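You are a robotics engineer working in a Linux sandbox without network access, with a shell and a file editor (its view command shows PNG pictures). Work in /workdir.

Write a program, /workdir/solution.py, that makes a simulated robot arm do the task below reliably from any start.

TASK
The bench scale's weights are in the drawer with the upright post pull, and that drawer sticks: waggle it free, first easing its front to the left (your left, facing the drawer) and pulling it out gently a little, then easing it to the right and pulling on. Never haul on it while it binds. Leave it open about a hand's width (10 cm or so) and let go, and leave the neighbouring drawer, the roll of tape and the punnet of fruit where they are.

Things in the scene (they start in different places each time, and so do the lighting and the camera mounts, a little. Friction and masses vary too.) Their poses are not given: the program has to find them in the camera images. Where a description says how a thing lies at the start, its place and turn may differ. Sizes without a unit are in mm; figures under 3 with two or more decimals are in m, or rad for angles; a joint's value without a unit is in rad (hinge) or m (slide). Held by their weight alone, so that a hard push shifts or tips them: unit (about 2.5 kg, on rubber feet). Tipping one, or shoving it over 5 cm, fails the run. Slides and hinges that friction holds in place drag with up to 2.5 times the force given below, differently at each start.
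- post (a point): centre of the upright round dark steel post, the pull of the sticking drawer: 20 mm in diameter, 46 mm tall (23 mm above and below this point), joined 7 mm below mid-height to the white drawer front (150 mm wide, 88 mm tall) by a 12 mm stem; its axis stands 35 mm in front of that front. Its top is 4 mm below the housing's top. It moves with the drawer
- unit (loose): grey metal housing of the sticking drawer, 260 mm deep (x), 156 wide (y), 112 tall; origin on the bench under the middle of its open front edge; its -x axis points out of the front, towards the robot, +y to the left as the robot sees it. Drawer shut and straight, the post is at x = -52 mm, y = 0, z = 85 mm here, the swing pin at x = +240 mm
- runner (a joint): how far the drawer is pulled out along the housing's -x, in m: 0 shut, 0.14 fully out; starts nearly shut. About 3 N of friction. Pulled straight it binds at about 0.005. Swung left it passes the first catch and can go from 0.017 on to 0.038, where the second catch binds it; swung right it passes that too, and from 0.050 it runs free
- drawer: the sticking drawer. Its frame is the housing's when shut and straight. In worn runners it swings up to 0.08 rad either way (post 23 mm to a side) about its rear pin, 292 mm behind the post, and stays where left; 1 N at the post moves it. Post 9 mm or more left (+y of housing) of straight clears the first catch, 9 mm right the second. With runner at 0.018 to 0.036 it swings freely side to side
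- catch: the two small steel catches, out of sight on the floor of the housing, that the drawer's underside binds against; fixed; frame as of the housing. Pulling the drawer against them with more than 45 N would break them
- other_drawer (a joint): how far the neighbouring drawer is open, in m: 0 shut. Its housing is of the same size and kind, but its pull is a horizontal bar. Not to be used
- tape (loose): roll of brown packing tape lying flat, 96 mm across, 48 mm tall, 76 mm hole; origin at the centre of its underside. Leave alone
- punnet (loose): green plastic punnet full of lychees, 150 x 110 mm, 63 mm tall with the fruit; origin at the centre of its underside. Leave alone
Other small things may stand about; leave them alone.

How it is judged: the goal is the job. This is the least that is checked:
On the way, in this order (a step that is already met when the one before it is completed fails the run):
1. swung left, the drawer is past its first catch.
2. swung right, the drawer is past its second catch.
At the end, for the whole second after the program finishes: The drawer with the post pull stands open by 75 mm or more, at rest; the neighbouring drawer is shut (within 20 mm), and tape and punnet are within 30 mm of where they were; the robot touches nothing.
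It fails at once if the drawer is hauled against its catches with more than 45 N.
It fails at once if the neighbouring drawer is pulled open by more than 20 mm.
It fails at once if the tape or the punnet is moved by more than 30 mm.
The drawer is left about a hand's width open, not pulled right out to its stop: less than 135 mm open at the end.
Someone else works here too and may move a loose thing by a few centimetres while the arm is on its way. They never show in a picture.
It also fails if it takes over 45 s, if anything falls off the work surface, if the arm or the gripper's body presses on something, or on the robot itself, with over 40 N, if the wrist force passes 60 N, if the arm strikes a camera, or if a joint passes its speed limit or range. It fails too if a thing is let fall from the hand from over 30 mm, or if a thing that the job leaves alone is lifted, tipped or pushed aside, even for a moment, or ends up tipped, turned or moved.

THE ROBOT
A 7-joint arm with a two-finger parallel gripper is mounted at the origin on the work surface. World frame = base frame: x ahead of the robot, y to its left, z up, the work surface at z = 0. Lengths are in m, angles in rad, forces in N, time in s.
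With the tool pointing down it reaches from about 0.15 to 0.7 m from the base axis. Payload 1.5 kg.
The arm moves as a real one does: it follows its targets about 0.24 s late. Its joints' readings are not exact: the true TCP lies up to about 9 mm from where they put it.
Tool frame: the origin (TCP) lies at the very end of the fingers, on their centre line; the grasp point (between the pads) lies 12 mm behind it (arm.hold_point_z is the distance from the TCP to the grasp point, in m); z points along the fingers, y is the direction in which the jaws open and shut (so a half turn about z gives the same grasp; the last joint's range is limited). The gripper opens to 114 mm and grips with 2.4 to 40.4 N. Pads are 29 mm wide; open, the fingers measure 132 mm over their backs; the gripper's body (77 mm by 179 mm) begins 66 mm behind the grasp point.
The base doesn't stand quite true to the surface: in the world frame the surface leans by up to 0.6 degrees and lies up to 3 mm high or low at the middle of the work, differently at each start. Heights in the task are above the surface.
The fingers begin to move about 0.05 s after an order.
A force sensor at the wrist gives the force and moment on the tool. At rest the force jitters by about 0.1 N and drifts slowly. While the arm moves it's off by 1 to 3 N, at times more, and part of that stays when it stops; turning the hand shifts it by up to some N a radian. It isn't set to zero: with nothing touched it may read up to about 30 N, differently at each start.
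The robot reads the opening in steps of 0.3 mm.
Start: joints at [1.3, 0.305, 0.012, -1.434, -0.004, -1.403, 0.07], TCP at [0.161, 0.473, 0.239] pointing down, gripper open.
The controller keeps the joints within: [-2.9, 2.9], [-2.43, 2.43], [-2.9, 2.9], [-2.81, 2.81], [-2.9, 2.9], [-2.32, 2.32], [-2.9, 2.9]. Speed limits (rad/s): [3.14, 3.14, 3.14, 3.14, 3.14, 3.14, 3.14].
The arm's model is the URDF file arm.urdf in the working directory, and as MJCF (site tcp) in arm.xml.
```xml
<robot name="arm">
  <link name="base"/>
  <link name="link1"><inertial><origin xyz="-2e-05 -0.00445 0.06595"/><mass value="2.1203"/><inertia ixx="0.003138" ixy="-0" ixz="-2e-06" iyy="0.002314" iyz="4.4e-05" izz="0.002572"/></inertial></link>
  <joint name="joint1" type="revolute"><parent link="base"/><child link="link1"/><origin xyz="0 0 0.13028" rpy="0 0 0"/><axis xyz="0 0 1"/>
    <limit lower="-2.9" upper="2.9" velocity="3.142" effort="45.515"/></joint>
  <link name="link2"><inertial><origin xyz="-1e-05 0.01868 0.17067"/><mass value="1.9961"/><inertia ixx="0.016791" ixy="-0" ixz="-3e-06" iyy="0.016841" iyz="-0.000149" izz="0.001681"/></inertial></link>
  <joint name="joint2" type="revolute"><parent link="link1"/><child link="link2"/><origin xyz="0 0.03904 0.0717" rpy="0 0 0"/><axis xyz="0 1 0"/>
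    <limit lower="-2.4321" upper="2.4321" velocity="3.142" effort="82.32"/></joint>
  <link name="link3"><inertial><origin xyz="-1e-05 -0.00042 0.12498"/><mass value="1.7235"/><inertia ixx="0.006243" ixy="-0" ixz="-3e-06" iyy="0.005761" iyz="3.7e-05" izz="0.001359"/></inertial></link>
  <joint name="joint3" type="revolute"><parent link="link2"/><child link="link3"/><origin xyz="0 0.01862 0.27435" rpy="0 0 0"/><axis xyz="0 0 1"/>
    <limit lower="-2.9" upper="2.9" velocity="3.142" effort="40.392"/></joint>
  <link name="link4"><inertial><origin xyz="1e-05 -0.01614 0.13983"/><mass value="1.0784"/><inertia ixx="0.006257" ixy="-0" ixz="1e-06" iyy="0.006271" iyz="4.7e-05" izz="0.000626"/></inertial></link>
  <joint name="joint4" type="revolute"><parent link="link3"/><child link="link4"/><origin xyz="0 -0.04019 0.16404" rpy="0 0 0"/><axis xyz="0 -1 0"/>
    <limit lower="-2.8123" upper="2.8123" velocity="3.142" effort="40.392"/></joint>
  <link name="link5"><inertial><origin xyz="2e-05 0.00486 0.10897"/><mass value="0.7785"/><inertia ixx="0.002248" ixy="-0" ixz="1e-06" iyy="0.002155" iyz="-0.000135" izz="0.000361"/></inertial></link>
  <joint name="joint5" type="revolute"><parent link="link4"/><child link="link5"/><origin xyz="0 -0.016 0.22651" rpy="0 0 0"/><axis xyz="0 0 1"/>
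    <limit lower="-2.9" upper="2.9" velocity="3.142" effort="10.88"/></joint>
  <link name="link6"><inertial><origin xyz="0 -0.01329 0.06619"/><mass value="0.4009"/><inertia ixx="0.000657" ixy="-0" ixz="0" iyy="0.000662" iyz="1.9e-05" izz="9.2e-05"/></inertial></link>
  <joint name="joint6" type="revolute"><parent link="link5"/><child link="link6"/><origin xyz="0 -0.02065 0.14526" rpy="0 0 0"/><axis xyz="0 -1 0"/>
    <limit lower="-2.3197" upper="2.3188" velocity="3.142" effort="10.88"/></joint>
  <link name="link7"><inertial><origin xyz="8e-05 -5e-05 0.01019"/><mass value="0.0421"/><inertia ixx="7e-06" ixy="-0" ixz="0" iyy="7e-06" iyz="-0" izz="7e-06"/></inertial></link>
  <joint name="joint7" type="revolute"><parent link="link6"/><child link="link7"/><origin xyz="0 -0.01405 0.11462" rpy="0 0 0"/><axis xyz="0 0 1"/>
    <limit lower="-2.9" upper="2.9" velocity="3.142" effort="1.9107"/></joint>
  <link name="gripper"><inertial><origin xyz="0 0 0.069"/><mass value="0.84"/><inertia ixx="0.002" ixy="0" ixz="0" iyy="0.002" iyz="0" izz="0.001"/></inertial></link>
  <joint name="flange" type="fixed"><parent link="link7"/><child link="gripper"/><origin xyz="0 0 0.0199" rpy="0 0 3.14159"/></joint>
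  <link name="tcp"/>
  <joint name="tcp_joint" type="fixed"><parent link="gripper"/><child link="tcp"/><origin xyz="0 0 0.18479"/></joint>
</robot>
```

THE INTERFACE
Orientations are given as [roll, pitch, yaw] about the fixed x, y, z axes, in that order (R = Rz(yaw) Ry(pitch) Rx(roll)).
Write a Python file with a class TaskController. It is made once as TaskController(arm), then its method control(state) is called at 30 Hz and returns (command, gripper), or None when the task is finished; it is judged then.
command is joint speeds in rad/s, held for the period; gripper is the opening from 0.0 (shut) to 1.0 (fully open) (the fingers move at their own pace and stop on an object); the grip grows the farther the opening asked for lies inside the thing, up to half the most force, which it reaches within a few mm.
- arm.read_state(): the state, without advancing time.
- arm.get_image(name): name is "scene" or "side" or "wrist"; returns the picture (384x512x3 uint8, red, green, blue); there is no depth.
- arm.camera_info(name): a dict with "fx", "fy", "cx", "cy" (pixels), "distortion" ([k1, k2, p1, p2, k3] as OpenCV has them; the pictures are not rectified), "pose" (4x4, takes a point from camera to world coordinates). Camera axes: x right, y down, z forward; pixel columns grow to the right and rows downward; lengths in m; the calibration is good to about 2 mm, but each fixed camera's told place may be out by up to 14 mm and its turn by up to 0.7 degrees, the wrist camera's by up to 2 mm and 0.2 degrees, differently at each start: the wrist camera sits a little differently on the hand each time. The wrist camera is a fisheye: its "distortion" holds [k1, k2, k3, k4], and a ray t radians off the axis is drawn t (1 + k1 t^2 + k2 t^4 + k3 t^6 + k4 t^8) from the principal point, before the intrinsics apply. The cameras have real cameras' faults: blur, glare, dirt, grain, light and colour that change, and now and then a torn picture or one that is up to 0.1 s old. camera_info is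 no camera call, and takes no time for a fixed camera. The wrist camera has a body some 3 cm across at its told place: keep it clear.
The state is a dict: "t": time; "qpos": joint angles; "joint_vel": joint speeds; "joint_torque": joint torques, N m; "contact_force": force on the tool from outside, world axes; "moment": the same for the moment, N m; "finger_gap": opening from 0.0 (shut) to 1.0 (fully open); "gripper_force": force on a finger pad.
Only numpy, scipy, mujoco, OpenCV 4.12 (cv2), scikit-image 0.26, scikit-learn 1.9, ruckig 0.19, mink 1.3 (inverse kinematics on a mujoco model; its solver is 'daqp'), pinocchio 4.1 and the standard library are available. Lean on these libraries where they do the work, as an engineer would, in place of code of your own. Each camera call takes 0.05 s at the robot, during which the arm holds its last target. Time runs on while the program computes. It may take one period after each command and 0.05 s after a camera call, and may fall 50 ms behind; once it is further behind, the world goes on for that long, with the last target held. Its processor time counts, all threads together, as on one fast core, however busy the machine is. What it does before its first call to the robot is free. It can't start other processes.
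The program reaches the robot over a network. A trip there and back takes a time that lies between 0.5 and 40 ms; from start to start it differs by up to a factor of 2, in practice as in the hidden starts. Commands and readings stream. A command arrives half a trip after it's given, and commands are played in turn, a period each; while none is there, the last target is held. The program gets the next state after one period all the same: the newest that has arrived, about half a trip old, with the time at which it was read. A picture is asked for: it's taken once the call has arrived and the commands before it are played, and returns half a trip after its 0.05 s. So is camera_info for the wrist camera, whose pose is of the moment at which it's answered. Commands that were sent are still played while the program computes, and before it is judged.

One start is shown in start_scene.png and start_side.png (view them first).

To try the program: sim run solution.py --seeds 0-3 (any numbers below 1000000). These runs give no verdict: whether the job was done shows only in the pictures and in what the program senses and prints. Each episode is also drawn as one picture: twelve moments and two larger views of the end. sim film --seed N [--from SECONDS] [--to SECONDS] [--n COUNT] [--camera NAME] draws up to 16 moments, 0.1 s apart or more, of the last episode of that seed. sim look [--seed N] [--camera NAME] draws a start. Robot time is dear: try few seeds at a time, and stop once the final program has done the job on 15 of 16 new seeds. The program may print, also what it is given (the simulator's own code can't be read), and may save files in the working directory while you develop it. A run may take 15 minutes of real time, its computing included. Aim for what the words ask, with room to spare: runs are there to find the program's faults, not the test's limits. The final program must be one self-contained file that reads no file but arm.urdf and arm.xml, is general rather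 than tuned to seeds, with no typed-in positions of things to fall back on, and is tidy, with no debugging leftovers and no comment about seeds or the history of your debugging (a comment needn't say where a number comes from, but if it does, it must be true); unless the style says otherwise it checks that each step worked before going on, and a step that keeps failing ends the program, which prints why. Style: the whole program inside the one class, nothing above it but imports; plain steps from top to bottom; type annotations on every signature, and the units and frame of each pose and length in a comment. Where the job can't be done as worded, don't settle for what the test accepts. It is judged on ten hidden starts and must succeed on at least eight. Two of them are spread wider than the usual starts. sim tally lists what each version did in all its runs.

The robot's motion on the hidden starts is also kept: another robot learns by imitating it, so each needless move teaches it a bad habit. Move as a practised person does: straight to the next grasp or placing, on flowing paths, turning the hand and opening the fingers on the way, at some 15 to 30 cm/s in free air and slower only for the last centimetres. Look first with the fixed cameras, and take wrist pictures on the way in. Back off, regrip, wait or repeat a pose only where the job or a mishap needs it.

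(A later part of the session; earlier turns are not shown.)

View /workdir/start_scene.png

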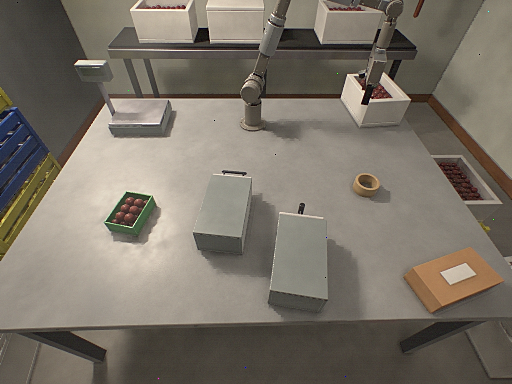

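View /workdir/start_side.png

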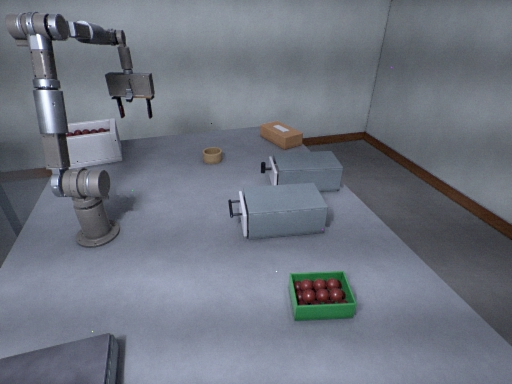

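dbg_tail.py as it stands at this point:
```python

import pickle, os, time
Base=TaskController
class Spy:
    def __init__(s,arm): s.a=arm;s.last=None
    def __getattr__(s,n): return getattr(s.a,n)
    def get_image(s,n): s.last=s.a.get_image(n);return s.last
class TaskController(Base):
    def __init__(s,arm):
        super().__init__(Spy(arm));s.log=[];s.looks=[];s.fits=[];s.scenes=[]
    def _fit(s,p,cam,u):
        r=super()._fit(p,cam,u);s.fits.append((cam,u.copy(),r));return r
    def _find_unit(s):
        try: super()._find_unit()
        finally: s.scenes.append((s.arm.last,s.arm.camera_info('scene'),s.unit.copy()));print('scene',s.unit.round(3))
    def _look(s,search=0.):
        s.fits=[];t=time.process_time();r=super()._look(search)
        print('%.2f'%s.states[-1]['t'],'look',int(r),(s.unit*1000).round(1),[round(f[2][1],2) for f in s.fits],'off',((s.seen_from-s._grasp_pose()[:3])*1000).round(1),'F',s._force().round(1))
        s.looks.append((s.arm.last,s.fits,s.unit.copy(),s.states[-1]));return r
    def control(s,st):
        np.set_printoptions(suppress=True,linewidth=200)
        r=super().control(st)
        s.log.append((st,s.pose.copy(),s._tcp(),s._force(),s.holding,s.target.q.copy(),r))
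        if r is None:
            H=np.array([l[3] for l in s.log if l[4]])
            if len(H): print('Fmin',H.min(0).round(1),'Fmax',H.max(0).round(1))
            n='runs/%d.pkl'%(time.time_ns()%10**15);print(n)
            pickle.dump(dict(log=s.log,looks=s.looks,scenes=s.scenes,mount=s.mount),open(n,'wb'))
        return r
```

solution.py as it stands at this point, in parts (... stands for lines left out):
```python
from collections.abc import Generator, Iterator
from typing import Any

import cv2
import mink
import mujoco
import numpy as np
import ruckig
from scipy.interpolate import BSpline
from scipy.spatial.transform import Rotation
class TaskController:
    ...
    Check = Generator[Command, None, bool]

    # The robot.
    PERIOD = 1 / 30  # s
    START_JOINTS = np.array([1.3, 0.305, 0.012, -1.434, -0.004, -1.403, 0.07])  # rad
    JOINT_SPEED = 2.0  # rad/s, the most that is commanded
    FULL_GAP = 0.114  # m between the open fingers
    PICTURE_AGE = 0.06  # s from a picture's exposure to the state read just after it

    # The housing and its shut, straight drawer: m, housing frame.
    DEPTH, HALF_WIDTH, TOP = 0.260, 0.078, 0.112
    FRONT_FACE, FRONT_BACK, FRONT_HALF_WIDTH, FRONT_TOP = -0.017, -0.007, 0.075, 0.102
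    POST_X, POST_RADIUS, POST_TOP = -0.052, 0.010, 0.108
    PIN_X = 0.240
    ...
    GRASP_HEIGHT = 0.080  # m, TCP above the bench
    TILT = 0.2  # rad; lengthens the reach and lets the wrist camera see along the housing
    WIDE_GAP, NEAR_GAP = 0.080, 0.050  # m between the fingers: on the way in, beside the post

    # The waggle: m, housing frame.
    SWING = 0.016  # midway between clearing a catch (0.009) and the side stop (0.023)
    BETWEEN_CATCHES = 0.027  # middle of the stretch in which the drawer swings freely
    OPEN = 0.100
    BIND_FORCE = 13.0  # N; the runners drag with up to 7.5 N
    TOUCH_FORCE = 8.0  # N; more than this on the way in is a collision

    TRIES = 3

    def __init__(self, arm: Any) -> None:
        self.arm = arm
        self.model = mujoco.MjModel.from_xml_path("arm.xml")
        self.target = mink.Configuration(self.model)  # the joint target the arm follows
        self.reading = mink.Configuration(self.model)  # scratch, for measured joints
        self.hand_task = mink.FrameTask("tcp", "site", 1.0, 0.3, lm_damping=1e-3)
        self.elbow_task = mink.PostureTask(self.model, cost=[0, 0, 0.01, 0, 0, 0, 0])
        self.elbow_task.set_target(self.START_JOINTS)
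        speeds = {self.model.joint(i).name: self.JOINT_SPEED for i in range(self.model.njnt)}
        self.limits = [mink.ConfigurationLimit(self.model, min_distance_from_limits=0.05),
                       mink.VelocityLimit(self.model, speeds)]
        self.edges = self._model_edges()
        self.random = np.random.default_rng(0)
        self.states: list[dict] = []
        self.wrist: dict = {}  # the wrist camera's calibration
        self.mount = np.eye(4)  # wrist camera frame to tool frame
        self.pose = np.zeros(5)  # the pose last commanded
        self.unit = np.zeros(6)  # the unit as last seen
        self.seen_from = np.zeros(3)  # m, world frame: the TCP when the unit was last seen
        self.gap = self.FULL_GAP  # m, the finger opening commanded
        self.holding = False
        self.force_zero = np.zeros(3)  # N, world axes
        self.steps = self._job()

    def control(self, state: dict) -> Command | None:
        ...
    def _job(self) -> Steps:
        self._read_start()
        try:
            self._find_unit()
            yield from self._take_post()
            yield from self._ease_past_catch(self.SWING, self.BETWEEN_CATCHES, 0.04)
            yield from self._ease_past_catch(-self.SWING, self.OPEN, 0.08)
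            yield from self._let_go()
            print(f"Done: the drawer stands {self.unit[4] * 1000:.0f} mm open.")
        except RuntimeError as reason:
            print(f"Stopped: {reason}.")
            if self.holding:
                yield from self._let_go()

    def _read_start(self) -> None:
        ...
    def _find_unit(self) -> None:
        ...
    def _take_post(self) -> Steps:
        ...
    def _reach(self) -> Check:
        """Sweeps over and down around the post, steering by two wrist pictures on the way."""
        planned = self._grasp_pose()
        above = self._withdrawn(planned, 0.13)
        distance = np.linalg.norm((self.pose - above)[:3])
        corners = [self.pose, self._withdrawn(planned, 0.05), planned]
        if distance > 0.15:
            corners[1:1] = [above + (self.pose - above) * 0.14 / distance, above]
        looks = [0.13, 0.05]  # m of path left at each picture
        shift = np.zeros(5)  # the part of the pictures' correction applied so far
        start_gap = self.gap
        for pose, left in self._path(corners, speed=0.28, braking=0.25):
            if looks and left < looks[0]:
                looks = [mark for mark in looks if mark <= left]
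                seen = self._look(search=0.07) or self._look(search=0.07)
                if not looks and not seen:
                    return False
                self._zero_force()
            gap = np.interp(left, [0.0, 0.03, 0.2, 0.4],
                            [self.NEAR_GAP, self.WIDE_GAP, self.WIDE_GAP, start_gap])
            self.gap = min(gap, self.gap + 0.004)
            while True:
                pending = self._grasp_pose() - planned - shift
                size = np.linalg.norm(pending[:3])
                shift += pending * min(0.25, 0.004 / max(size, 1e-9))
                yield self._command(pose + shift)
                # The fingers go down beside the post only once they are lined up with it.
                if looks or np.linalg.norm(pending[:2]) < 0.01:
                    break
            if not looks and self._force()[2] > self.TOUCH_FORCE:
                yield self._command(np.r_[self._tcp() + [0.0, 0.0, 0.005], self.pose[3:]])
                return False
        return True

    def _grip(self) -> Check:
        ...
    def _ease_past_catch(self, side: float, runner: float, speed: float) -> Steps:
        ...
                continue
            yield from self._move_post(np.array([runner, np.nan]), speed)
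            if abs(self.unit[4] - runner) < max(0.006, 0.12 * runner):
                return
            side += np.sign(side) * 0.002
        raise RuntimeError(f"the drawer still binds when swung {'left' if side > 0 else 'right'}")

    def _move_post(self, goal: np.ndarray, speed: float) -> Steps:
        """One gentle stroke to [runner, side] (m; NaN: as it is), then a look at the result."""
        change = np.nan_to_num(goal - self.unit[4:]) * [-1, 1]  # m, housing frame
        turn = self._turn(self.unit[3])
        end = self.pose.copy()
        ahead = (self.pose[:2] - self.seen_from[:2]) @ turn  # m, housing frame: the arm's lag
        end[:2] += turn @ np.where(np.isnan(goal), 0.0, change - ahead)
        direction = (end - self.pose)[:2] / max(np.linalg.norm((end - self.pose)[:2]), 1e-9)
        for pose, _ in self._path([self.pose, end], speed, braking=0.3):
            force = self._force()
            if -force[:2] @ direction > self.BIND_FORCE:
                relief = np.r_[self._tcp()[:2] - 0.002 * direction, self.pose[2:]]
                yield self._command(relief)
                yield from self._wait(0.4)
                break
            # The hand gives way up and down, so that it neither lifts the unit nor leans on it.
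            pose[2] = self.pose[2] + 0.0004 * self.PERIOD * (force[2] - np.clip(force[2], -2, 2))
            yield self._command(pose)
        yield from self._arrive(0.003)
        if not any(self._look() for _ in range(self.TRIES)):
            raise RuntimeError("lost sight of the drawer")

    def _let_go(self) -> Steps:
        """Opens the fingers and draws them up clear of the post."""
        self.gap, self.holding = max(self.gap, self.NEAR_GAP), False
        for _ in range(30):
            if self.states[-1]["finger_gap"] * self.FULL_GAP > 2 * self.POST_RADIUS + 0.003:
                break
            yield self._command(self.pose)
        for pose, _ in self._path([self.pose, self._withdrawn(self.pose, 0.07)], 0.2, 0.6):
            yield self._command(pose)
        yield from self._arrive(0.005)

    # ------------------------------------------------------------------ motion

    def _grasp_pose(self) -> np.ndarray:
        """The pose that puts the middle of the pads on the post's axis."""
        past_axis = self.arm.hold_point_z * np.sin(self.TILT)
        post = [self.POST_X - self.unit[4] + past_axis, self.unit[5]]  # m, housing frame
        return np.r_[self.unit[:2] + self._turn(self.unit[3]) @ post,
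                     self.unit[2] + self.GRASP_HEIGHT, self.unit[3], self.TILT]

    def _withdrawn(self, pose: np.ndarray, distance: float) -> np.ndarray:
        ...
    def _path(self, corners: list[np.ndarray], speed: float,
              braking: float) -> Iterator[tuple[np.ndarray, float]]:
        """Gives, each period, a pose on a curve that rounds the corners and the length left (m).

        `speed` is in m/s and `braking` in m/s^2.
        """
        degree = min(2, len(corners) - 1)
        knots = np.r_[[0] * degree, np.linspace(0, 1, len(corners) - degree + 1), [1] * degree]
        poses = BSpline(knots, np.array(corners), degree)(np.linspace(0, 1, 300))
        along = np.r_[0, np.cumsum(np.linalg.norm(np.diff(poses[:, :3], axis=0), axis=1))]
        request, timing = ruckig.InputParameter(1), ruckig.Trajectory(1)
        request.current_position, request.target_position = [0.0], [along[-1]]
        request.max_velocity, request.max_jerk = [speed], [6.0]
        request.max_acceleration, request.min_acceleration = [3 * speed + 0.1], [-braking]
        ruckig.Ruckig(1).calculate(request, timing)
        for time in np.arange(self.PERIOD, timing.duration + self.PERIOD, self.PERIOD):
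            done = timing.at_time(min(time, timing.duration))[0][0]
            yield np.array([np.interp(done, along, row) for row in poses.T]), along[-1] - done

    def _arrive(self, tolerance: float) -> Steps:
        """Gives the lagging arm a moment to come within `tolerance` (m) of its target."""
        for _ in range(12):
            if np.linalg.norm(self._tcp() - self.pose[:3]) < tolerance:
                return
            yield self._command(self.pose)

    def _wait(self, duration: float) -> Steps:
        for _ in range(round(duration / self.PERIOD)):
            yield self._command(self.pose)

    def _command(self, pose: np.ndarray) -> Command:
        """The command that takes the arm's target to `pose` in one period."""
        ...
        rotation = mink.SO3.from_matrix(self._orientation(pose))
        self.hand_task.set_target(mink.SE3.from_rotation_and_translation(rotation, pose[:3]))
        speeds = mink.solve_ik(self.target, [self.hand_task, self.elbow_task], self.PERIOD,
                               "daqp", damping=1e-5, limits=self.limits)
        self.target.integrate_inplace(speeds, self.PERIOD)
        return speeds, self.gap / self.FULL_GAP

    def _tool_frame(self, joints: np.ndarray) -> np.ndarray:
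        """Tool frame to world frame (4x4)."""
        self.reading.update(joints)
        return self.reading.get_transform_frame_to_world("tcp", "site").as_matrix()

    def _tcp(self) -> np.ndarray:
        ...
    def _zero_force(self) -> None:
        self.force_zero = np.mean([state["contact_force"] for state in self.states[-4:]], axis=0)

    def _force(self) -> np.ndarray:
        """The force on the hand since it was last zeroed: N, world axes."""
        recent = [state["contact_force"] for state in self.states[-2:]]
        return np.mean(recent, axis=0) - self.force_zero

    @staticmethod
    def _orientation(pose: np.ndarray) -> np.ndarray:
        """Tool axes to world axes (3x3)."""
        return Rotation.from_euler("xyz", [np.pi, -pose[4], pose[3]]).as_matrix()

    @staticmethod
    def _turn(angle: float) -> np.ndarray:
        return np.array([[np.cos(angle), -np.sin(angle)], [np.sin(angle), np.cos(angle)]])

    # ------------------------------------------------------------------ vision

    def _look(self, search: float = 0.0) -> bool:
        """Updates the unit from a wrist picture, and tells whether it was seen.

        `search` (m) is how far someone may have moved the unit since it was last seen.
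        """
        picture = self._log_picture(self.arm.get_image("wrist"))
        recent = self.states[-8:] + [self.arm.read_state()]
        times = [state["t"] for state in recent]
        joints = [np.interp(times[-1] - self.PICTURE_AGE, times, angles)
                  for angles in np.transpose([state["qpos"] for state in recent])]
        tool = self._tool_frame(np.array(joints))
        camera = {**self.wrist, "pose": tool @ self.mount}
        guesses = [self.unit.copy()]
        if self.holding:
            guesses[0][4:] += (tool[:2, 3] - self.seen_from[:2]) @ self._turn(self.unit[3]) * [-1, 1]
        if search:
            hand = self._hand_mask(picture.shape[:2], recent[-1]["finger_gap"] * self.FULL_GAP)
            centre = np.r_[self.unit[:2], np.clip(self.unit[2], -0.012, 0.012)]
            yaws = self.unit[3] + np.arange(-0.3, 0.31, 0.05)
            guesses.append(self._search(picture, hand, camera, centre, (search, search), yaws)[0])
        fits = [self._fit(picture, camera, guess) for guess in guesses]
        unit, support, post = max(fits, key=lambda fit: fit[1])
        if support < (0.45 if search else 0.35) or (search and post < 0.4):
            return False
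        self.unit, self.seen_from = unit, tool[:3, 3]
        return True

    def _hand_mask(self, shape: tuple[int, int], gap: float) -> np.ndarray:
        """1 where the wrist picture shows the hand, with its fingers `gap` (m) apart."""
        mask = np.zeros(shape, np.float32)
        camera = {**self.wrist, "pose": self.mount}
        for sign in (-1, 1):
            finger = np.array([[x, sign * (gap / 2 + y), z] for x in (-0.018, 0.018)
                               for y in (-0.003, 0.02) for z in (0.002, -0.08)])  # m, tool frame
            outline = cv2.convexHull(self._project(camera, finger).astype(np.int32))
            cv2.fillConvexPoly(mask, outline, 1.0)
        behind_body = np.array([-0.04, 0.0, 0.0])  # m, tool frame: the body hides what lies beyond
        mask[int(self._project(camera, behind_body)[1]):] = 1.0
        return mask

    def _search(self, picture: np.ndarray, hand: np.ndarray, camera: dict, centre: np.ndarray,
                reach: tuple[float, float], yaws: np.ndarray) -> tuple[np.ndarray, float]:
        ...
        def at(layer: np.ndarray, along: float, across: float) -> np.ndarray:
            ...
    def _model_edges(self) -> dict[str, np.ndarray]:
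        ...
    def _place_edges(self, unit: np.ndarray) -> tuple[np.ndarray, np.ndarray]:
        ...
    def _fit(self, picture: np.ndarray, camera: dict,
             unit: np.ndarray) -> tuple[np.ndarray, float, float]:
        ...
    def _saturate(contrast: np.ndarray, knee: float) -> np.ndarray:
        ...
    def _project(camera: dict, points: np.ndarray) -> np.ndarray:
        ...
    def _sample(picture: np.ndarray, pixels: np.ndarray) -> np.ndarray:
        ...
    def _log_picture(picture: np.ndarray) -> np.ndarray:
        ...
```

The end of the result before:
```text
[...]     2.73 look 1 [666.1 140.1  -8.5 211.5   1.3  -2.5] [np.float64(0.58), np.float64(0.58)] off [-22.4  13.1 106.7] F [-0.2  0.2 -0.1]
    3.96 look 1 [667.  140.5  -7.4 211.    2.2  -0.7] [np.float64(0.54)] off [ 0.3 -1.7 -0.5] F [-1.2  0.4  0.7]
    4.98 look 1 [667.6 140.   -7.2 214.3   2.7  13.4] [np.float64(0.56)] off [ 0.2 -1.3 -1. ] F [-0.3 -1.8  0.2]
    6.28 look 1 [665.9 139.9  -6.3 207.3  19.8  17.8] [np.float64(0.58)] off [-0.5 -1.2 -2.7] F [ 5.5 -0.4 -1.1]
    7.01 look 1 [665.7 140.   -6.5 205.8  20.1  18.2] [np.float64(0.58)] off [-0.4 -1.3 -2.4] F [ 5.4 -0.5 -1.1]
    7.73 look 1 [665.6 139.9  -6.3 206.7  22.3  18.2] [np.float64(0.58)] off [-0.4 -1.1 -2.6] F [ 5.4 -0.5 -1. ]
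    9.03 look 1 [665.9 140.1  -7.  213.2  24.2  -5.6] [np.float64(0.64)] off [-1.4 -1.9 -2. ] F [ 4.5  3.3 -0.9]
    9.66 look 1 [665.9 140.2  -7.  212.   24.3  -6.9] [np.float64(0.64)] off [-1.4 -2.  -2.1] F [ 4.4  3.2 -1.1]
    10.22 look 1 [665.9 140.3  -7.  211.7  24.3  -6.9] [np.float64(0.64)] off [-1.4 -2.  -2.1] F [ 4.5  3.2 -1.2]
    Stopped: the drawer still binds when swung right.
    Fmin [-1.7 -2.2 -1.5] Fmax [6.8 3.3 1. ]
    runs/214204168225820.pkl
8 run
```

```bash
cd /workdir; cat > lg.py <<'E'
import sys,pickle,numpy as np
np.set_printoptions(precision=1,suppress=True,linewidth=200,floatmode='fixed',sign=' ')
R=pickle.load(open(sys.argv[1],'rb'));u=R['looks'][2][2];c,s=np.cos(u[3]),np.sin(u[3]);T=np.array([[c,-s,0],[s,c,0],[0,0,1]])
H=[l for l in R['log'] if l[4]];p0=H[0][1][:3]
for st,pose,tcp,F,h,q,r in H[::int(sys.argv[2])]:
    print('%.2f'%st['t'],(pose[:3]-p0)@T*1000,(tcp-p0)@T*1000,F@T,(q-st['qpos'])*1000)
E
python lg.py runs/214201620771832.pkl 4; python lg.py runs/214185425658347.pkl 5
```

```text
4.41 [ 0.0  0.0  0.0] [-0.1 -0.5  0.5] [ 0.1 -0.3  0.1] [ 1.1  0.8  0.3 -0.5 -1.1  1.0 -0.3]
4.61 [ 0.0  2.9  0.0] [-0.1 -0.5  0.2] [-0.6  0.4  0.3] [ 7.2 -0.6  0.3 -1.8 -2.5  1.4  7.6]
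4.74 [-0.0  9.6  0.0] [-0.2 -0.4  0.1] [-0.5  0.1  0.5] [22.1 -2.6  0.4 -4.8 -6.8  2.4 25.2]
4.88 [-0.0 13.0  0.0] [-0.3  0.5 -0.2] [-0.5 -1.0  0.3] [25.3 -3.5  1.8 -4.9 -5.7  1.5 26.5]
5.01 [-0.0 13.1  0.0] [-0.4  6.6 -1.0] [-0.8 -0.4  1.5] [13.6 -3.5  0.6 -2.5 -3.5  1.1  3.5]
5.14 [-0.0 13.1  0.0] [-0.4  7.5 -1.0] [-0.1 -1.0  1.1] [ 6.2 -3.5  5.5 -1.6 -1.8 -0.8 -1.0]
5.28 [-0.0 13.1  0.0] [-0.4  9.6 -1.0] [-0.2 -1.7  1.1] [ 3.0 -2.9  4.1 -0.8 -0.5 -0.6 -3.3]
5.47 [-0.7 13.1  0.0] [-0.3 11.9 -0.5] [-0.3 -1.4  0.7] [ 0.8 -2.6  1.6 -2.2 -0.3  0.4 -3.6]
5.60 [-5.0 13.1  0.0] [-0.2 12.5 -0.2] [ 0.0 -1.4  0.2] [ -0.4  -9.5   0.7 -13.4   0.3   3.9  -3.1]
5.73 [-10.3  13.1   0.0] [-0.1 13.1  0.3] [ 1.4 -1.4 -0.6] [ -1.6 -16.0  -0.2 -23.9   0.7   2.6  -1.3]
5.87 [-15.6  13.1   0.0] [-0.2 15.0  1.4] [ 5.9 -2.3 -2.0] [ -2.5 -19.2  -4.3 -30.5   2.0  -2.3   0.6]
6.00 [-21.0  13.0  -0.0] [-4.5 17.7  1.3] [ 6.1 -0.8 -2.7] [ -4.8 -20.4  -6.9 -32.4   0.7  -1.1  -0.6]
6.13 [-23.9  13.0  -0.1] [-9.7 17.5  1.3] [ 5.9 -0.9 -2.5] [ -4.4 -16.2  -6.9 -26.2   0.8  -3.0   0.1]
6.27 [-23.9  13.0  -0.1] [-14.3  17.6   1.3] [ 5.4 -1.0 -2.2] [ -4.3  -7.7  -6.7 -13.8   1.0  -6.5   0.9]
6.40 [-23.9  13.0  -0.1] [-16.8  17.8   1.3] [ 5.8 -1.3 -2.5] [-4.3 -3.1 -6.6 -6.9  0.9 -8.5  1.2]
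6.53 [-23.9  13.0  -0.1] [-17.8  17.8   1.3] [ 5.6 -1.4 -2.3] [-4.1 -1.2 -6.7 -4.2  0.7 -9.3  1.5]
6.72 [-23.9  12.2  -0.1] [-18.2  17.8   1.3] [ 5.7 -1.3 -2.3] [-6.0 -0.2 -6.7 -2.7  1.3 -9.9 -0.8]
6.86 [-23.9   6.8  -0.1] [-18.3  17.7   1.3] [ 5.8 -1.0 -2.3] [-18.2   1.5  -6.8   0.2   4.5 -11.3 -15.4]
6.99 [-23.9  -1.1  -0.1] [-18.5  17.1   1.2] [ 5.5 -0.3 -2.1] [-34.2   4.2  -7.0   4.6   7.3 -13.3 -32.0]
7.12 [-24.0  -9.1  -0.1] [-18.9  14.1   1.1] [ 5.4  0.7 -2.5] [-44.2   7.2  -8.0   9.4   8.8 -15.8 -37.7]
7.26 [-24.0 -16.3  -0.1] [-19.6   8.2   1.5] [ 5.4  1.3 -2.2] [-45.6  10.0  -8.8  12.0   8.3 -15.2 -28.0]
7.39 [-24.0 -18.9  -0.2] [-19.6   1.8   2.0] [ 5.8  2.3 -3.5] [-35.1  10.1  -9.8   9.8   4.5 -13.1  -4.5]
7.53 [-24.0 -18.9  -0.2] [-19.7  -3.2   1.9] [ 5.4  2.3 -3.1] [-22.5   8.1 -10.4   6.6   0.2 -10.7  13.2]
7.66 [-24.0 -18.9  -0.2] [-19.8  -5.8   1.8] [ 5.3  2.8 -3.1] [-16.3   7.0 -10.5   4.9  -1.7  -9.6  20.3]
7.79 [-24.0 -18.9  -0.2] [-19.8  -6.8   1.8] [ 5.2  2.5 -2.9] [-13.9   6.6 -10.5   4.3  -2.6  -9.3  24.4]
7.98 [-24.0 -18.5  -0.2] [-19.8  -7.1   1.8] [ 5.2  2.5 -2.9] [-12.3   6.4 -10.5   3.8  -3.2  -8.9  27.0]
8.12 [-24.0 -18.5  -0.3] [-19.8  -7.2   1.8] [ 5.2  2.5 -2.8] [-12.2   6.4 -10.5   3.7  -3.2  -8.9  27.2]
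8.25 [-24.0 -18.5  -0.3] [-19.8  -7.2   1.8] [ 5.2  2.5 -2.9] [-12.2   6.4 -10.5   3.7  -3.2  -8.9  27.2]
8.38 [-24.0 -18.5  -0.3] [-19.8  -7.2   1.8] [ 5.3  2.5 -2.9] [-12.2   6.4 -10.5   3.7  -3.2  -8.9  27.2]
8.58 [-24.0 -18.4  -0.3] [-19.8  -7.2   1.8] [ 5.3  2.6 -2.8] [-12.0   6.4 -10.5   3.6  -3.2  -8.8  27.4]
8.72 [-24.0 -18.4  -0.3] [-19.8  -7.2   1.8] [ 5.2  2.5 -2.9] [-12.0   6.4 -10.5   3.6  -3.2  -8.7  27.4]
8.85 [-24.0 -18.4  -0.3] [-19.8  -7.2   1.8] [ 5.2  2.5 -2.8] [-12.0   6.4 -10.5   3.6  -3.2  -8.8  27.4]
8.98 [-24.0 -18.4  -0.3] [-19.8  -7.2   1.8] [ 5.2  2.5 -2.9] [-12.0   6.4 -10.5   3.6  -3.2  -8.8  27.4]
3.83 [ 0.0  0.0  0.0] [-0.4  0.6  0.7] [-0.1 -0.2  0.0] [-1.6  0.9  0.3 -0.4  0.3  1.6  0.4]
4.04 [-0.0  4.4  0.0] [-0.5  0.5  0.3] [-1.3  0.5  0.6] [ 6.0  4.1 -0.0  6.0 -2.2 -2.0  8.2]
4.21 [-0.0 12.0  0.0] [-0.9  0.7 -0.9] [-1.8  0.0  1.7] [16.3  8.6  0.2 17.1 -2.5 -7.4 18.4]
4.38 [-0.0 13.1  0.0] [-0.9  4.5 -1.2] [-2.6 -0.2  2.3] [12.0  4.7  0.2 11.1 -1.7 -2.5  2.6]
4.54 [-0.0 13.1  0.0] [-0.6  9.4 -0.8] [-2.6 -1.5  1.9] [ 4.9  1.4  0.3  4.2 -0.9  0.1 -5.7]
4.71 [-0.0 13.1  0.0] [-0.5 10.0 -0.7] [-3.8 -1.8  2.4] [ 3.9  0.4  0.4  2.2 -0.9  1.9 -6.0]
4.93 [-2.4 13.1  0.0] [-0.1 11.6 -0.2] [-3.0 -1.7  1.6] [ 3.5 -4.5  0.4 -7.4 -0.8  4.6  1.0]
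5.10 [-9.0 13.1  0.0] [ 0.1 13.0 -0.1] [-2.7 -2.1  1.5] [  6.9 -16.5   0.4 -28.5  -2.3  10.7   8.5]
5.27 [-15.6  13.1   0.0] [-0.1 13.4 -0.4] [ 2.5 -1.1 -0.7] [  9.0 -23.5   2.6 -37.3  -0.5   1.9  13.2]
5.43 [-22.3  13.1  -0.0] [-4.0 10.3  0.8] [ 6.7 -1.0 -2.5] [ 10.7 -23.2   5.4 -38.2   5.8   0.2  17.2]
5.60 [-26.5  13.1  -0.0] [-10.5  10.2   0.9] [ 6.5 -1.1 -2.0] [  8.9 -18.7   5.6 -30.4   6.4  -2.8  14.8]
5.77 [-26.5  13.1  -0.0] [-15.9  10.2   0.9] [ 5.5 -0.8 -1.9] [  4.5  -9.2   5.6 -14.0   7.8  -8.6   8.8]
5.93 [-26.5  13.1  -0.0] [-18.1  10.1   0.9] [ 5.8 -0.7 -2.1] [  2.7  -5.4   5.7  -7.3   8.5 -11.1   6.3]
6.15 [-26.5  13.3  -0.0] [-18.7  10.1   0.9] [ 5.6 -0.8 -2.1] [  2.6  -3.9   5.7  -4.7   8.6 -12.2   6.0]
6.32 [-26.5  15.1  -0.0] [-18.9  10.2   0.9] [ 5.9 -0.9 -2.1] [  5.1  -2.2   5.7  -1.8   8.5 -13.5   8.3]
6.48 [-26.5  15.1  -0.0] [-19.1  10.6   0.9] [ 5.7 -1.4 -2.3] [  3.8  -2.2   5.8  -1.8   9.2 -13.2   6.1]
6.65 [-26.5  15.1  -0.0] [-19.3  10.9   0.9] [ 5.7 -1.6 -2.4] [  3.1  -2.2   5.8  -1.8   9.4 -13.1   4.9]
6.88 [-26.8  15.1  -0.1] [-19.4  11.0   0.9] [ 5.8 -1.5 -2.2] [  3.2  -2.7   5.8  -2.7   9.4 -12.6   4.9]
7.04 [-26.8  15.1  -0.1] [-19.4  11.1   0.9] [ 5.7 -1.5 -2.2] [  3.0  -2.7   5.9  -2.7   9.4 -12.6   4.7]
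7.21 [-26.8  15.1  -0.1] [-19.4  11.1   0.9] [ 5.7 -1.6 -2.2] [  3.0  -2.7   5.9  -2.7   9.4 -12.6   4.5]
7.42 [-26.8  15.4  -0.1] [-19.5  11.1   0.9] [ 5.7 -1.5 -2.2] [  3.4  -2.4   5.9  -2.3   9.3 -12.8   4.9]
7.59 [-26.8  16.8  -0.1] [-19.5  11.3   0.9] [ 5.6 -1.8 -2.2] [  5.2  -1.2   5.9  -0.3   9.2 -13.8   6.5]
7.76 [-26.8  16.8  -0.1] [-19.9  11.8   0.9] [ 5.9 -1.7 -2.1] [  3.9  -1.2   5.9  -0.3   9.4 -13.2   4.5]
7.92 [-26.8  16.8  -0.1] [-20.1  12.1   0.9] [ 5.7 -1.6 -2.1] [  3.3  -1.2   5.9  -0.2   9.5 -12.9   3.6]
8.15 [-27.1  16.8  -0.1] [-20.2  12.1   0.9] [ 5.7 -1.7 -2.1] [  3.4  -1.6   5.9  -1.0   9.5 -12.4   3.6]
8.32 [-27.1  16.8  -0.1] [-20.2  12.2   0.9] [ 5.7 -1.7 -2.0] [  3.3  -1.6   5.9  -1.0   9.5 -12.4   3.4]
8.48 [-27.1  16.8  -0.1] [-20.2  12.2   0.9] [ 5.8 -1.6 -2.0] [  3.2  -1.6   5.9  -1.0   9.5 -12.4   3.3]
```

```bash
cd /workdir; python - <<'E'
s=open('solution.py').read()
a=s.index('    def _move_post(');b=s.index('    # ------------------------------------------------------------------ motion')
s=s[:a]+'''    def _move_post(self, goal: np.ndarray, speed: float) -> Steps:
        """One gentle stroke, then a look at the result; it eases off if the drawer binds.

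        `goal` is [runner, side] (m, housing frame; NaN: leave as it is) and `speed` is in m/s.
        """
        turn = self._turn(self.unit[3])
        lead = (self.pose[:2] - self.seen_from[:2]) @ turn  # m, housing frame: still to be followed
        stroke = np.nan_to_num((goal - self.unit[4:]) * [-1, 1] - lead)  # m, housing frame
        direction = turn @ stroke / max(np.linalg.norm(stroke), 1e-9)
        # The hand turns with the drawer, so that it does not twist the post.
        end = self.pose + np.r_[turn @ stroke, 0.0, -stroke[1] / (self.PIN_X - self.POST_X), 0.0]
        path = [pose for pose, _ in self._path([self.pose, end], speed, braking=0.3)]
        for count, pose in enumerate(path + [end] * 40):
            if count >= len(path) and np.linalg.norm((end[:3] - self._tcp())[:2]) < 0.003:
                break
            if -self._force()[:2] @ direction > self.BIND_FORCE:
                yield from self._relax(0.5)
                break
            self._counter_drag()
            yield self._command(pose)
        if not any(self._look() for _ in range(self.TRIES)):
            raise RuntimeError("lost sight of the drawer")

    def _let_go(self) -> Steps:
        """Stops pulling, opens the fingers and draws them up clear of the post."""
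        yield from self._relax(0.15)
        self.gap, self.holding = max(self.gap, self.NEAR_GAP), False
        for _ in range(30):
            if self.states[-1]["finger_gap"] * self.FULL_GAP > 2 * self.POST_RADIUS + 0.001:
                break
            yield self._command(self.pose)
        else:
            raise RuntimeError("the fingers do not open")
        for pose, _ in self._path([self.pose, self._withdrawn(self.pose, 0.07)], 0.2, 0.6):
            yield self._command(pose)
        yield from self._arrive(0.005)

'''+s[b:]
a=s.index('    def _wait(');b=s.index('    def _tool_frame(')
s=s[:a]+'''    def _counter_drag(self) -> None:
        """Trims the target by what the soft arm falls short under the drawer's drag."""
        times, places = zip(*self.commanded[-20:])
        due = self._interpolate(self.states[-1]["t"] - self.LAG, times, places)
        self.trim[:2] += self.TRIM_RATE * self.PERIOD * (due - self._tcp())[:2]
        self.trim *= self.TRIM_LIMIT / max(np.linalg.norm(self.trim), self.TRIM_LIMIT)

    def _relax(self, duration: float) -> Steps:
        """Takes the load off by bringing the target back to where the hand is, for `duration`."""
        here = np.r_[self._tcp(), self.pose[3:]]
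        self.trim = self.pose[:3] + self.trim - here[:3]
        for periods_left in range(round(duration / self.PERIOD), 0, -1):
            self.trim *= 0.5 if periods_left > 1 else 0.0
            yield self._command(here)

    def _command(self, pose: np.ndarray) -> Command:
        """The command that takes the arm's target to `pose`, plus the trim, in one period."""
        self.pose = pose.copy()
        self.commanded.append((self.states[-1]["t"], self.pose[:3]))
        rotation = mink.SO3.from_matrix(self._orientation(pose))
        self.hand_task.set_target(
            mink.SE3.from_rotation_and_translation(rotation, pose[:3] + self.trim))
        speeds = mink.solve_ik(self.target, [self.hand_task, self.elbow_task], self.PERIOD,
                               "daqp", damping=1e-5, limits=self.limits)
        self.target.integrate_inplace(speeds, self.PERIOD)
        return speeds, self.gap / self.FULL_GAP

'''+s[b:]
s=s.replace('''                yield self._command(np.r_[self._tcp() + [0.0, 0.0, 0.005], self.pose[3:]])
''','')
s=s.replace('''    @staticmethod
    def _orientation(''','''    @staticmethod
    def _interpolate(at: float, knots: Sequence[float], rows: Sequence[np.ndarray]) -> np.ndarray:
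        return np.array([np.interp(at, knots, column) for column in np.transpose(rows)])

    @staticmethod
    def _orientation(''')
s=s.replace("Generator, Iterator","Generator, Iterator, Sequence")
s=s.replace("yield np.array([np.interp(done, along, row) for row in poses.T]), along[-1] - done","yield self._interpolate(done, along, poses), along[-1] - done")
a=s.index('        times = [state["t"] for state in recent]');b=s.index('    def _hand_mask(')
s=s[:a]+'''        tool = self._tool_frame(self._interpolate(recent[-1]["t"] - self.PICTURE_AGE,
                                                  [state["t"] for state in recent],
                                                  [state["qpos"] for state in recent]))
        camera = {**self.wrist, "pose": tool @ self.mount}
        guess = self.unit.copy()
        if self.holding:
            guess[4:] += (tool[:2, 3] - self.seen_from[:2]) @ self._turn(guess[3]) * [-1, 1]
        unit, support, post = self._fit(picture, camera, guess)
        if search and (support < 0.55 or post < 0.6):
            hand = self._hand_mask(picture.shape[:2], recent[-1]["finger_gap"] * self.FULL_GAP)
            yaws = guess[3] + np.arange(-0.3, 0.31, 0.05)
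            guess, _ = self._search(picture, hand, camera, guess[:3], (search, search), yaws)
            unit, support, post = max((unit, support, post), self._fit(picture, camera, guess),
                                      key=lambda fit: fit[1])
        if support < (0.45 if search else 0.35) or (search and post < 0.4):
            return False
        self.unit, self.seen_from = unit, tool[:3, 3]
        return True

'''+s[b:]
s=s.replace('''    PICTURE_AGE =''','''    LAG = 0.27  # s from a command to the state that shows it followed
    PICTURE_AGE =''')
s=s.replace('''    TOUCH_FORCE =''','''    TRIM_RATE, TRIM_LIMIT = 2.5, 0.015  # 1/s and m; the arm gives about 1 mm per N
    TOUCH_FORCE =''')
s=s.replace('''        self.unit = np.zeros(6)  #''','''        self.commanded: list[tuple[float, np.ndarray]] = []  # time, TCP (m, world frame)
        self.trim = np.zeros(3)  # m, world axes: added to the pose against the drawer's drag
        self.unit = np.zeros(6)  #''')
s=s.replace("self.OPEN, 0.08)","self.OPEN, 0.07)").replace("self.BETWEEN_CATCHES, 0.04)","self.BETWEEN_CATCHES, 0.05)")
open('solution.py','w').write(s)
E
sed -i 's/\[round(f\[2\]\[1\],2) for f in s.fits\]/[np.round(f[2][1:],2).tolist() for f in s.fits]/; s/np.round(f\[2\]\[1:\],2)/np.round(np.array(f[2][1:],float),2)/' dbg_tail.py
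cat solution.py dbg_tail.py > dbg.py; sim run dbg.py --seeds 6,7,10,11 | grep -v drawn
```

```text
seed 6: ran (10.8 s)
  peaks (forces smoothed over 0.04 s; joint_speed as a share of its limit): {'wrist_N': 6.84, 'joint_speed': 0.23}
  printed:
    scene [ 0.684  0.128  0.    -0.16   0.     0.   ]
    2.23 look 1 [ 669.1  116.1   -6.7 -162.7   -0.4    4.9] [[0.52, 0.67], [0.57, 0.66]] off [-82.3  60.6 139.9] F [-0.3  3.7 -0.5]
    2.64 look 1 [ 669.9  117.9   -2.3 -167.2   -0.4    3.2] [[0.62, 0.86]] off [-19.    8.5  95.7] F [ 0.3 -1.3  1.9]
    3.77 look 1 [ 671.6  117.5   -3.5 -167.3    0.9    3.4] [[0.65, 0.79]] off [-0.5  0.7  1.9] F [-1.2  0.2 -1.4]
    4.45 look 1 [ 671.4  117.5   -3.8 -170.2    0.8   12.7] [[0.61, 0.78]] off [-0.4  0.9  0.7] F [-1.9  0.5  1.6]
    5.54 look 1 [ 670.4  116.9   -3.9 -167.9   23.5   15.1] [[0.63, 0.77]] off [-0.2  0.8  2. ] F [ 6.  -1.7 -0.9]
    6.72 look 1 [ 670.1  117.7   -4.  -170.1   28.2  -15.4] [[0.65, 0.76]] off [-0.3  0.7  2. ] F [ 4.9  0.8 -1.1]
    8.28 look 1 [ 667.7  117.1   -4.1 -168.    95.2  -16.6] [[0.59, 0.74]] off [-0.   1.   2.9] F [ 6.  -0.7 -2.1]
    Done: the drawer stands 95 mm open.
    Fmin [-2.3 -1.8 -2.5] Fmax [7.8 1.1 2. ]
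    runs/214307390888628.pkl
seed 7: ran (11.26 s)
  peaks (forces smoothed over 0.04 s; joint_speed as a share of its limit): {'wrist_N': 6.99, 'joint_speed': 0.27}
  printed:
    scene [ 0.514 -0.211  0.    -0.32   0.     0.   ]
    2.79 look 1 [ 513.2 -220.8   -3.9 -276.2    2.1   -1.2] [[0.66, 0.45], [0.67, 0.56]] off [-58.   99.9 135.2] F [ 1.7 -6.   0.5]
    3.22 look 1 [ 513.6 -225.7   -7.4 -269.2    2.     1.9] [[0.73, 0.59], [0.73, 0.68]] off [-24.3  19.7 103.2] F [-0.8 -0.7  0.5]
    4.41 look 1 [ 515.5 -226.3   -7.1 -272.1    3.1    2.4] [[0.72, 0.7]] off [-1.2 -0.7  0.2] F [-1.   0.7 -0. ]
    5.08 look 1 [ 515.2 -226.7   -7.1 -271.3    3.1   13.5] [[0.69, 0.75]] off [-1.4 -0.4 -1.8] F [-1.5  0.7  1.9]
    6.13 look 1 [ 515.7 -226.7   -7.  -276.1   26.2   17.6] [[0.69, 0.73]] off [-0.7 -0.8  1.1] F [ 5.2 -1.9 -2.6]
    7.19 look 1 [ 516.2 -225.7   -6.9 -274.9   30.6  -15.4] [[0.73, 0.6]] off [-0.8 -0.8  1.2] F [ 4.7  0.  -2.3]
    8.68 look 1 [ 516.6 -225.4   -7.5 -278.4   97.7  -18. ] [[0.72, 0.56]] off [-1.2 -0.6  0.4] F [ 5.9 -1.1 -2.1]
    Done: the drawer stands 98 mm open.
    Fmin [-1.8 -3.  -3.6] Fmax [7.2 0.9 2. ]
    runs/214306263779955.pkl
seed 10: ran (10.76 s)
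  peaks (forces smoothed over 0.04 s; joint_speed as a share of its limit): {'wrist_N': 6.6, 'joint_speed': 0.19}
  printed:
    scene [0.677 0.156 0.    0.2   0.    0.   ]
    2.19 look 1 [658.6 147.7   6.3 215.3   0.1   0.2] [[0.35, 0.35], [0.52, 0.57]] off [-80.   56.  127.2] F [2.8 7.7 4.4]
    2.65 look 1 [666.3 140.1  -8.6 211.7   1.4  -2.4] [[0.59, 0.82]] off [-22.3  12.6 106.3] F [ 0.4 -0.4  0. ]
    3.85 look 1 [667.  140.6  -7.2 209.7   2.1  -0.3] [[0.53, 0.71]] off [ 0.2 -1.7 -0.8] F [-1.3  0.4 -0. ]
    4.58 look 1 [665.7 139.   -7.5 224.1   0.4  16.5] [[0.5, 0.71]] off [ 0.4 -1.6 -1.1] F [-2.  -0.2  0.5]
    5.60 look 1 [666.1 140.1  -7.6 212.5  24.4  16.6] [[0.6, 0.64]] off [-0.2 -1.8 -1.3] F [ 5.2  1.2 -1.3]
    6.73 look 1 [666.1 140.2  -6.9 214.5  30.8 -16. ] [[0.65, 0.73]] off [ 0.4 -1.5 -0.8] F [ 2.7  2.1 -1.3]
    8.22 look 1 [663.1 139.6  -6.7 214.7  94.4 -16. ] [[0.69, 0.69]] off [ 0.  -1.5 -1.3] F [ 4.2  2.3 -1.7]
    Done: the drawer stands 94 mm open.
    Fmin [-2.3 -0.8 -2.5] Fmax [6.9 3.  1.1]
    runs/214307075639367.pkl
seed 11: ran (10.2 s, 0.07 s of it while the program computed)
  peaks (forces smoothed over 0.04 s; joint_speed as a share of its limit): {'wrist_N': 4.8, 'joint_speed': 0.2}
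  printed:
    scene [0.541 0.189 0.    0.28  0.    0.   ]
    1.83 look 1 [538.2 191.5  -8.3 268.2  -1.2   3.1] [[0.57, 0.54], [0.57, 0.52]] off [-83.3  46.3 144.3] F [-4.   1.6 -2. ]
    2.30 look 1 [539.5 192.4 -11.1 266.4   0.2   3.2] [[0.58, 0.8]] off [-21.2  -7.  100.5] F [-0.5 -0.6 -0.9]
    3.50 look 1 [540.6 193.1 -10.1 266.2   1.8   2.7] [[0.45, 0.52]] off [ 0.4  0.1 -0.5] F [-0.3  0.9  0.6]
    4.19 look 1 [540.  192.6 -10.1 268.2   1.3  14. ] [[0.45, 0.56]] off [ 0.6  0.  -1.4] F [ 1.3 -0.6 -0.6]
    5.08 look 1 [539.3 192.3  -9.9 267.9  23.4  17.4] [[0.45, 0.46]] off [ 0.6 -0.3 -1.2] F [ 2.5 -0.3 -0.8]
    6.14 look 1 [538.9 193.   -9.9 264.1  27.4 -16.4] [[0.48, 0.61]] off [ 0.1  0.7 -2. ] F [0.4 0.6 0.7]
    7.63 look 1 [536.3 191.  -10.  273.8  94.6 -14.7] [[0.41, 0.54]] off [-0.   0.5 -0.9] F [ 2.7  0.2 -1. ]
    Done: the drawer stands 95 mm open.
    Fmin [-2.4 -1.3 -2.5] Fmax [5.1 2.6 0.8]
    runs/214306481812192.pkl
4 run
```

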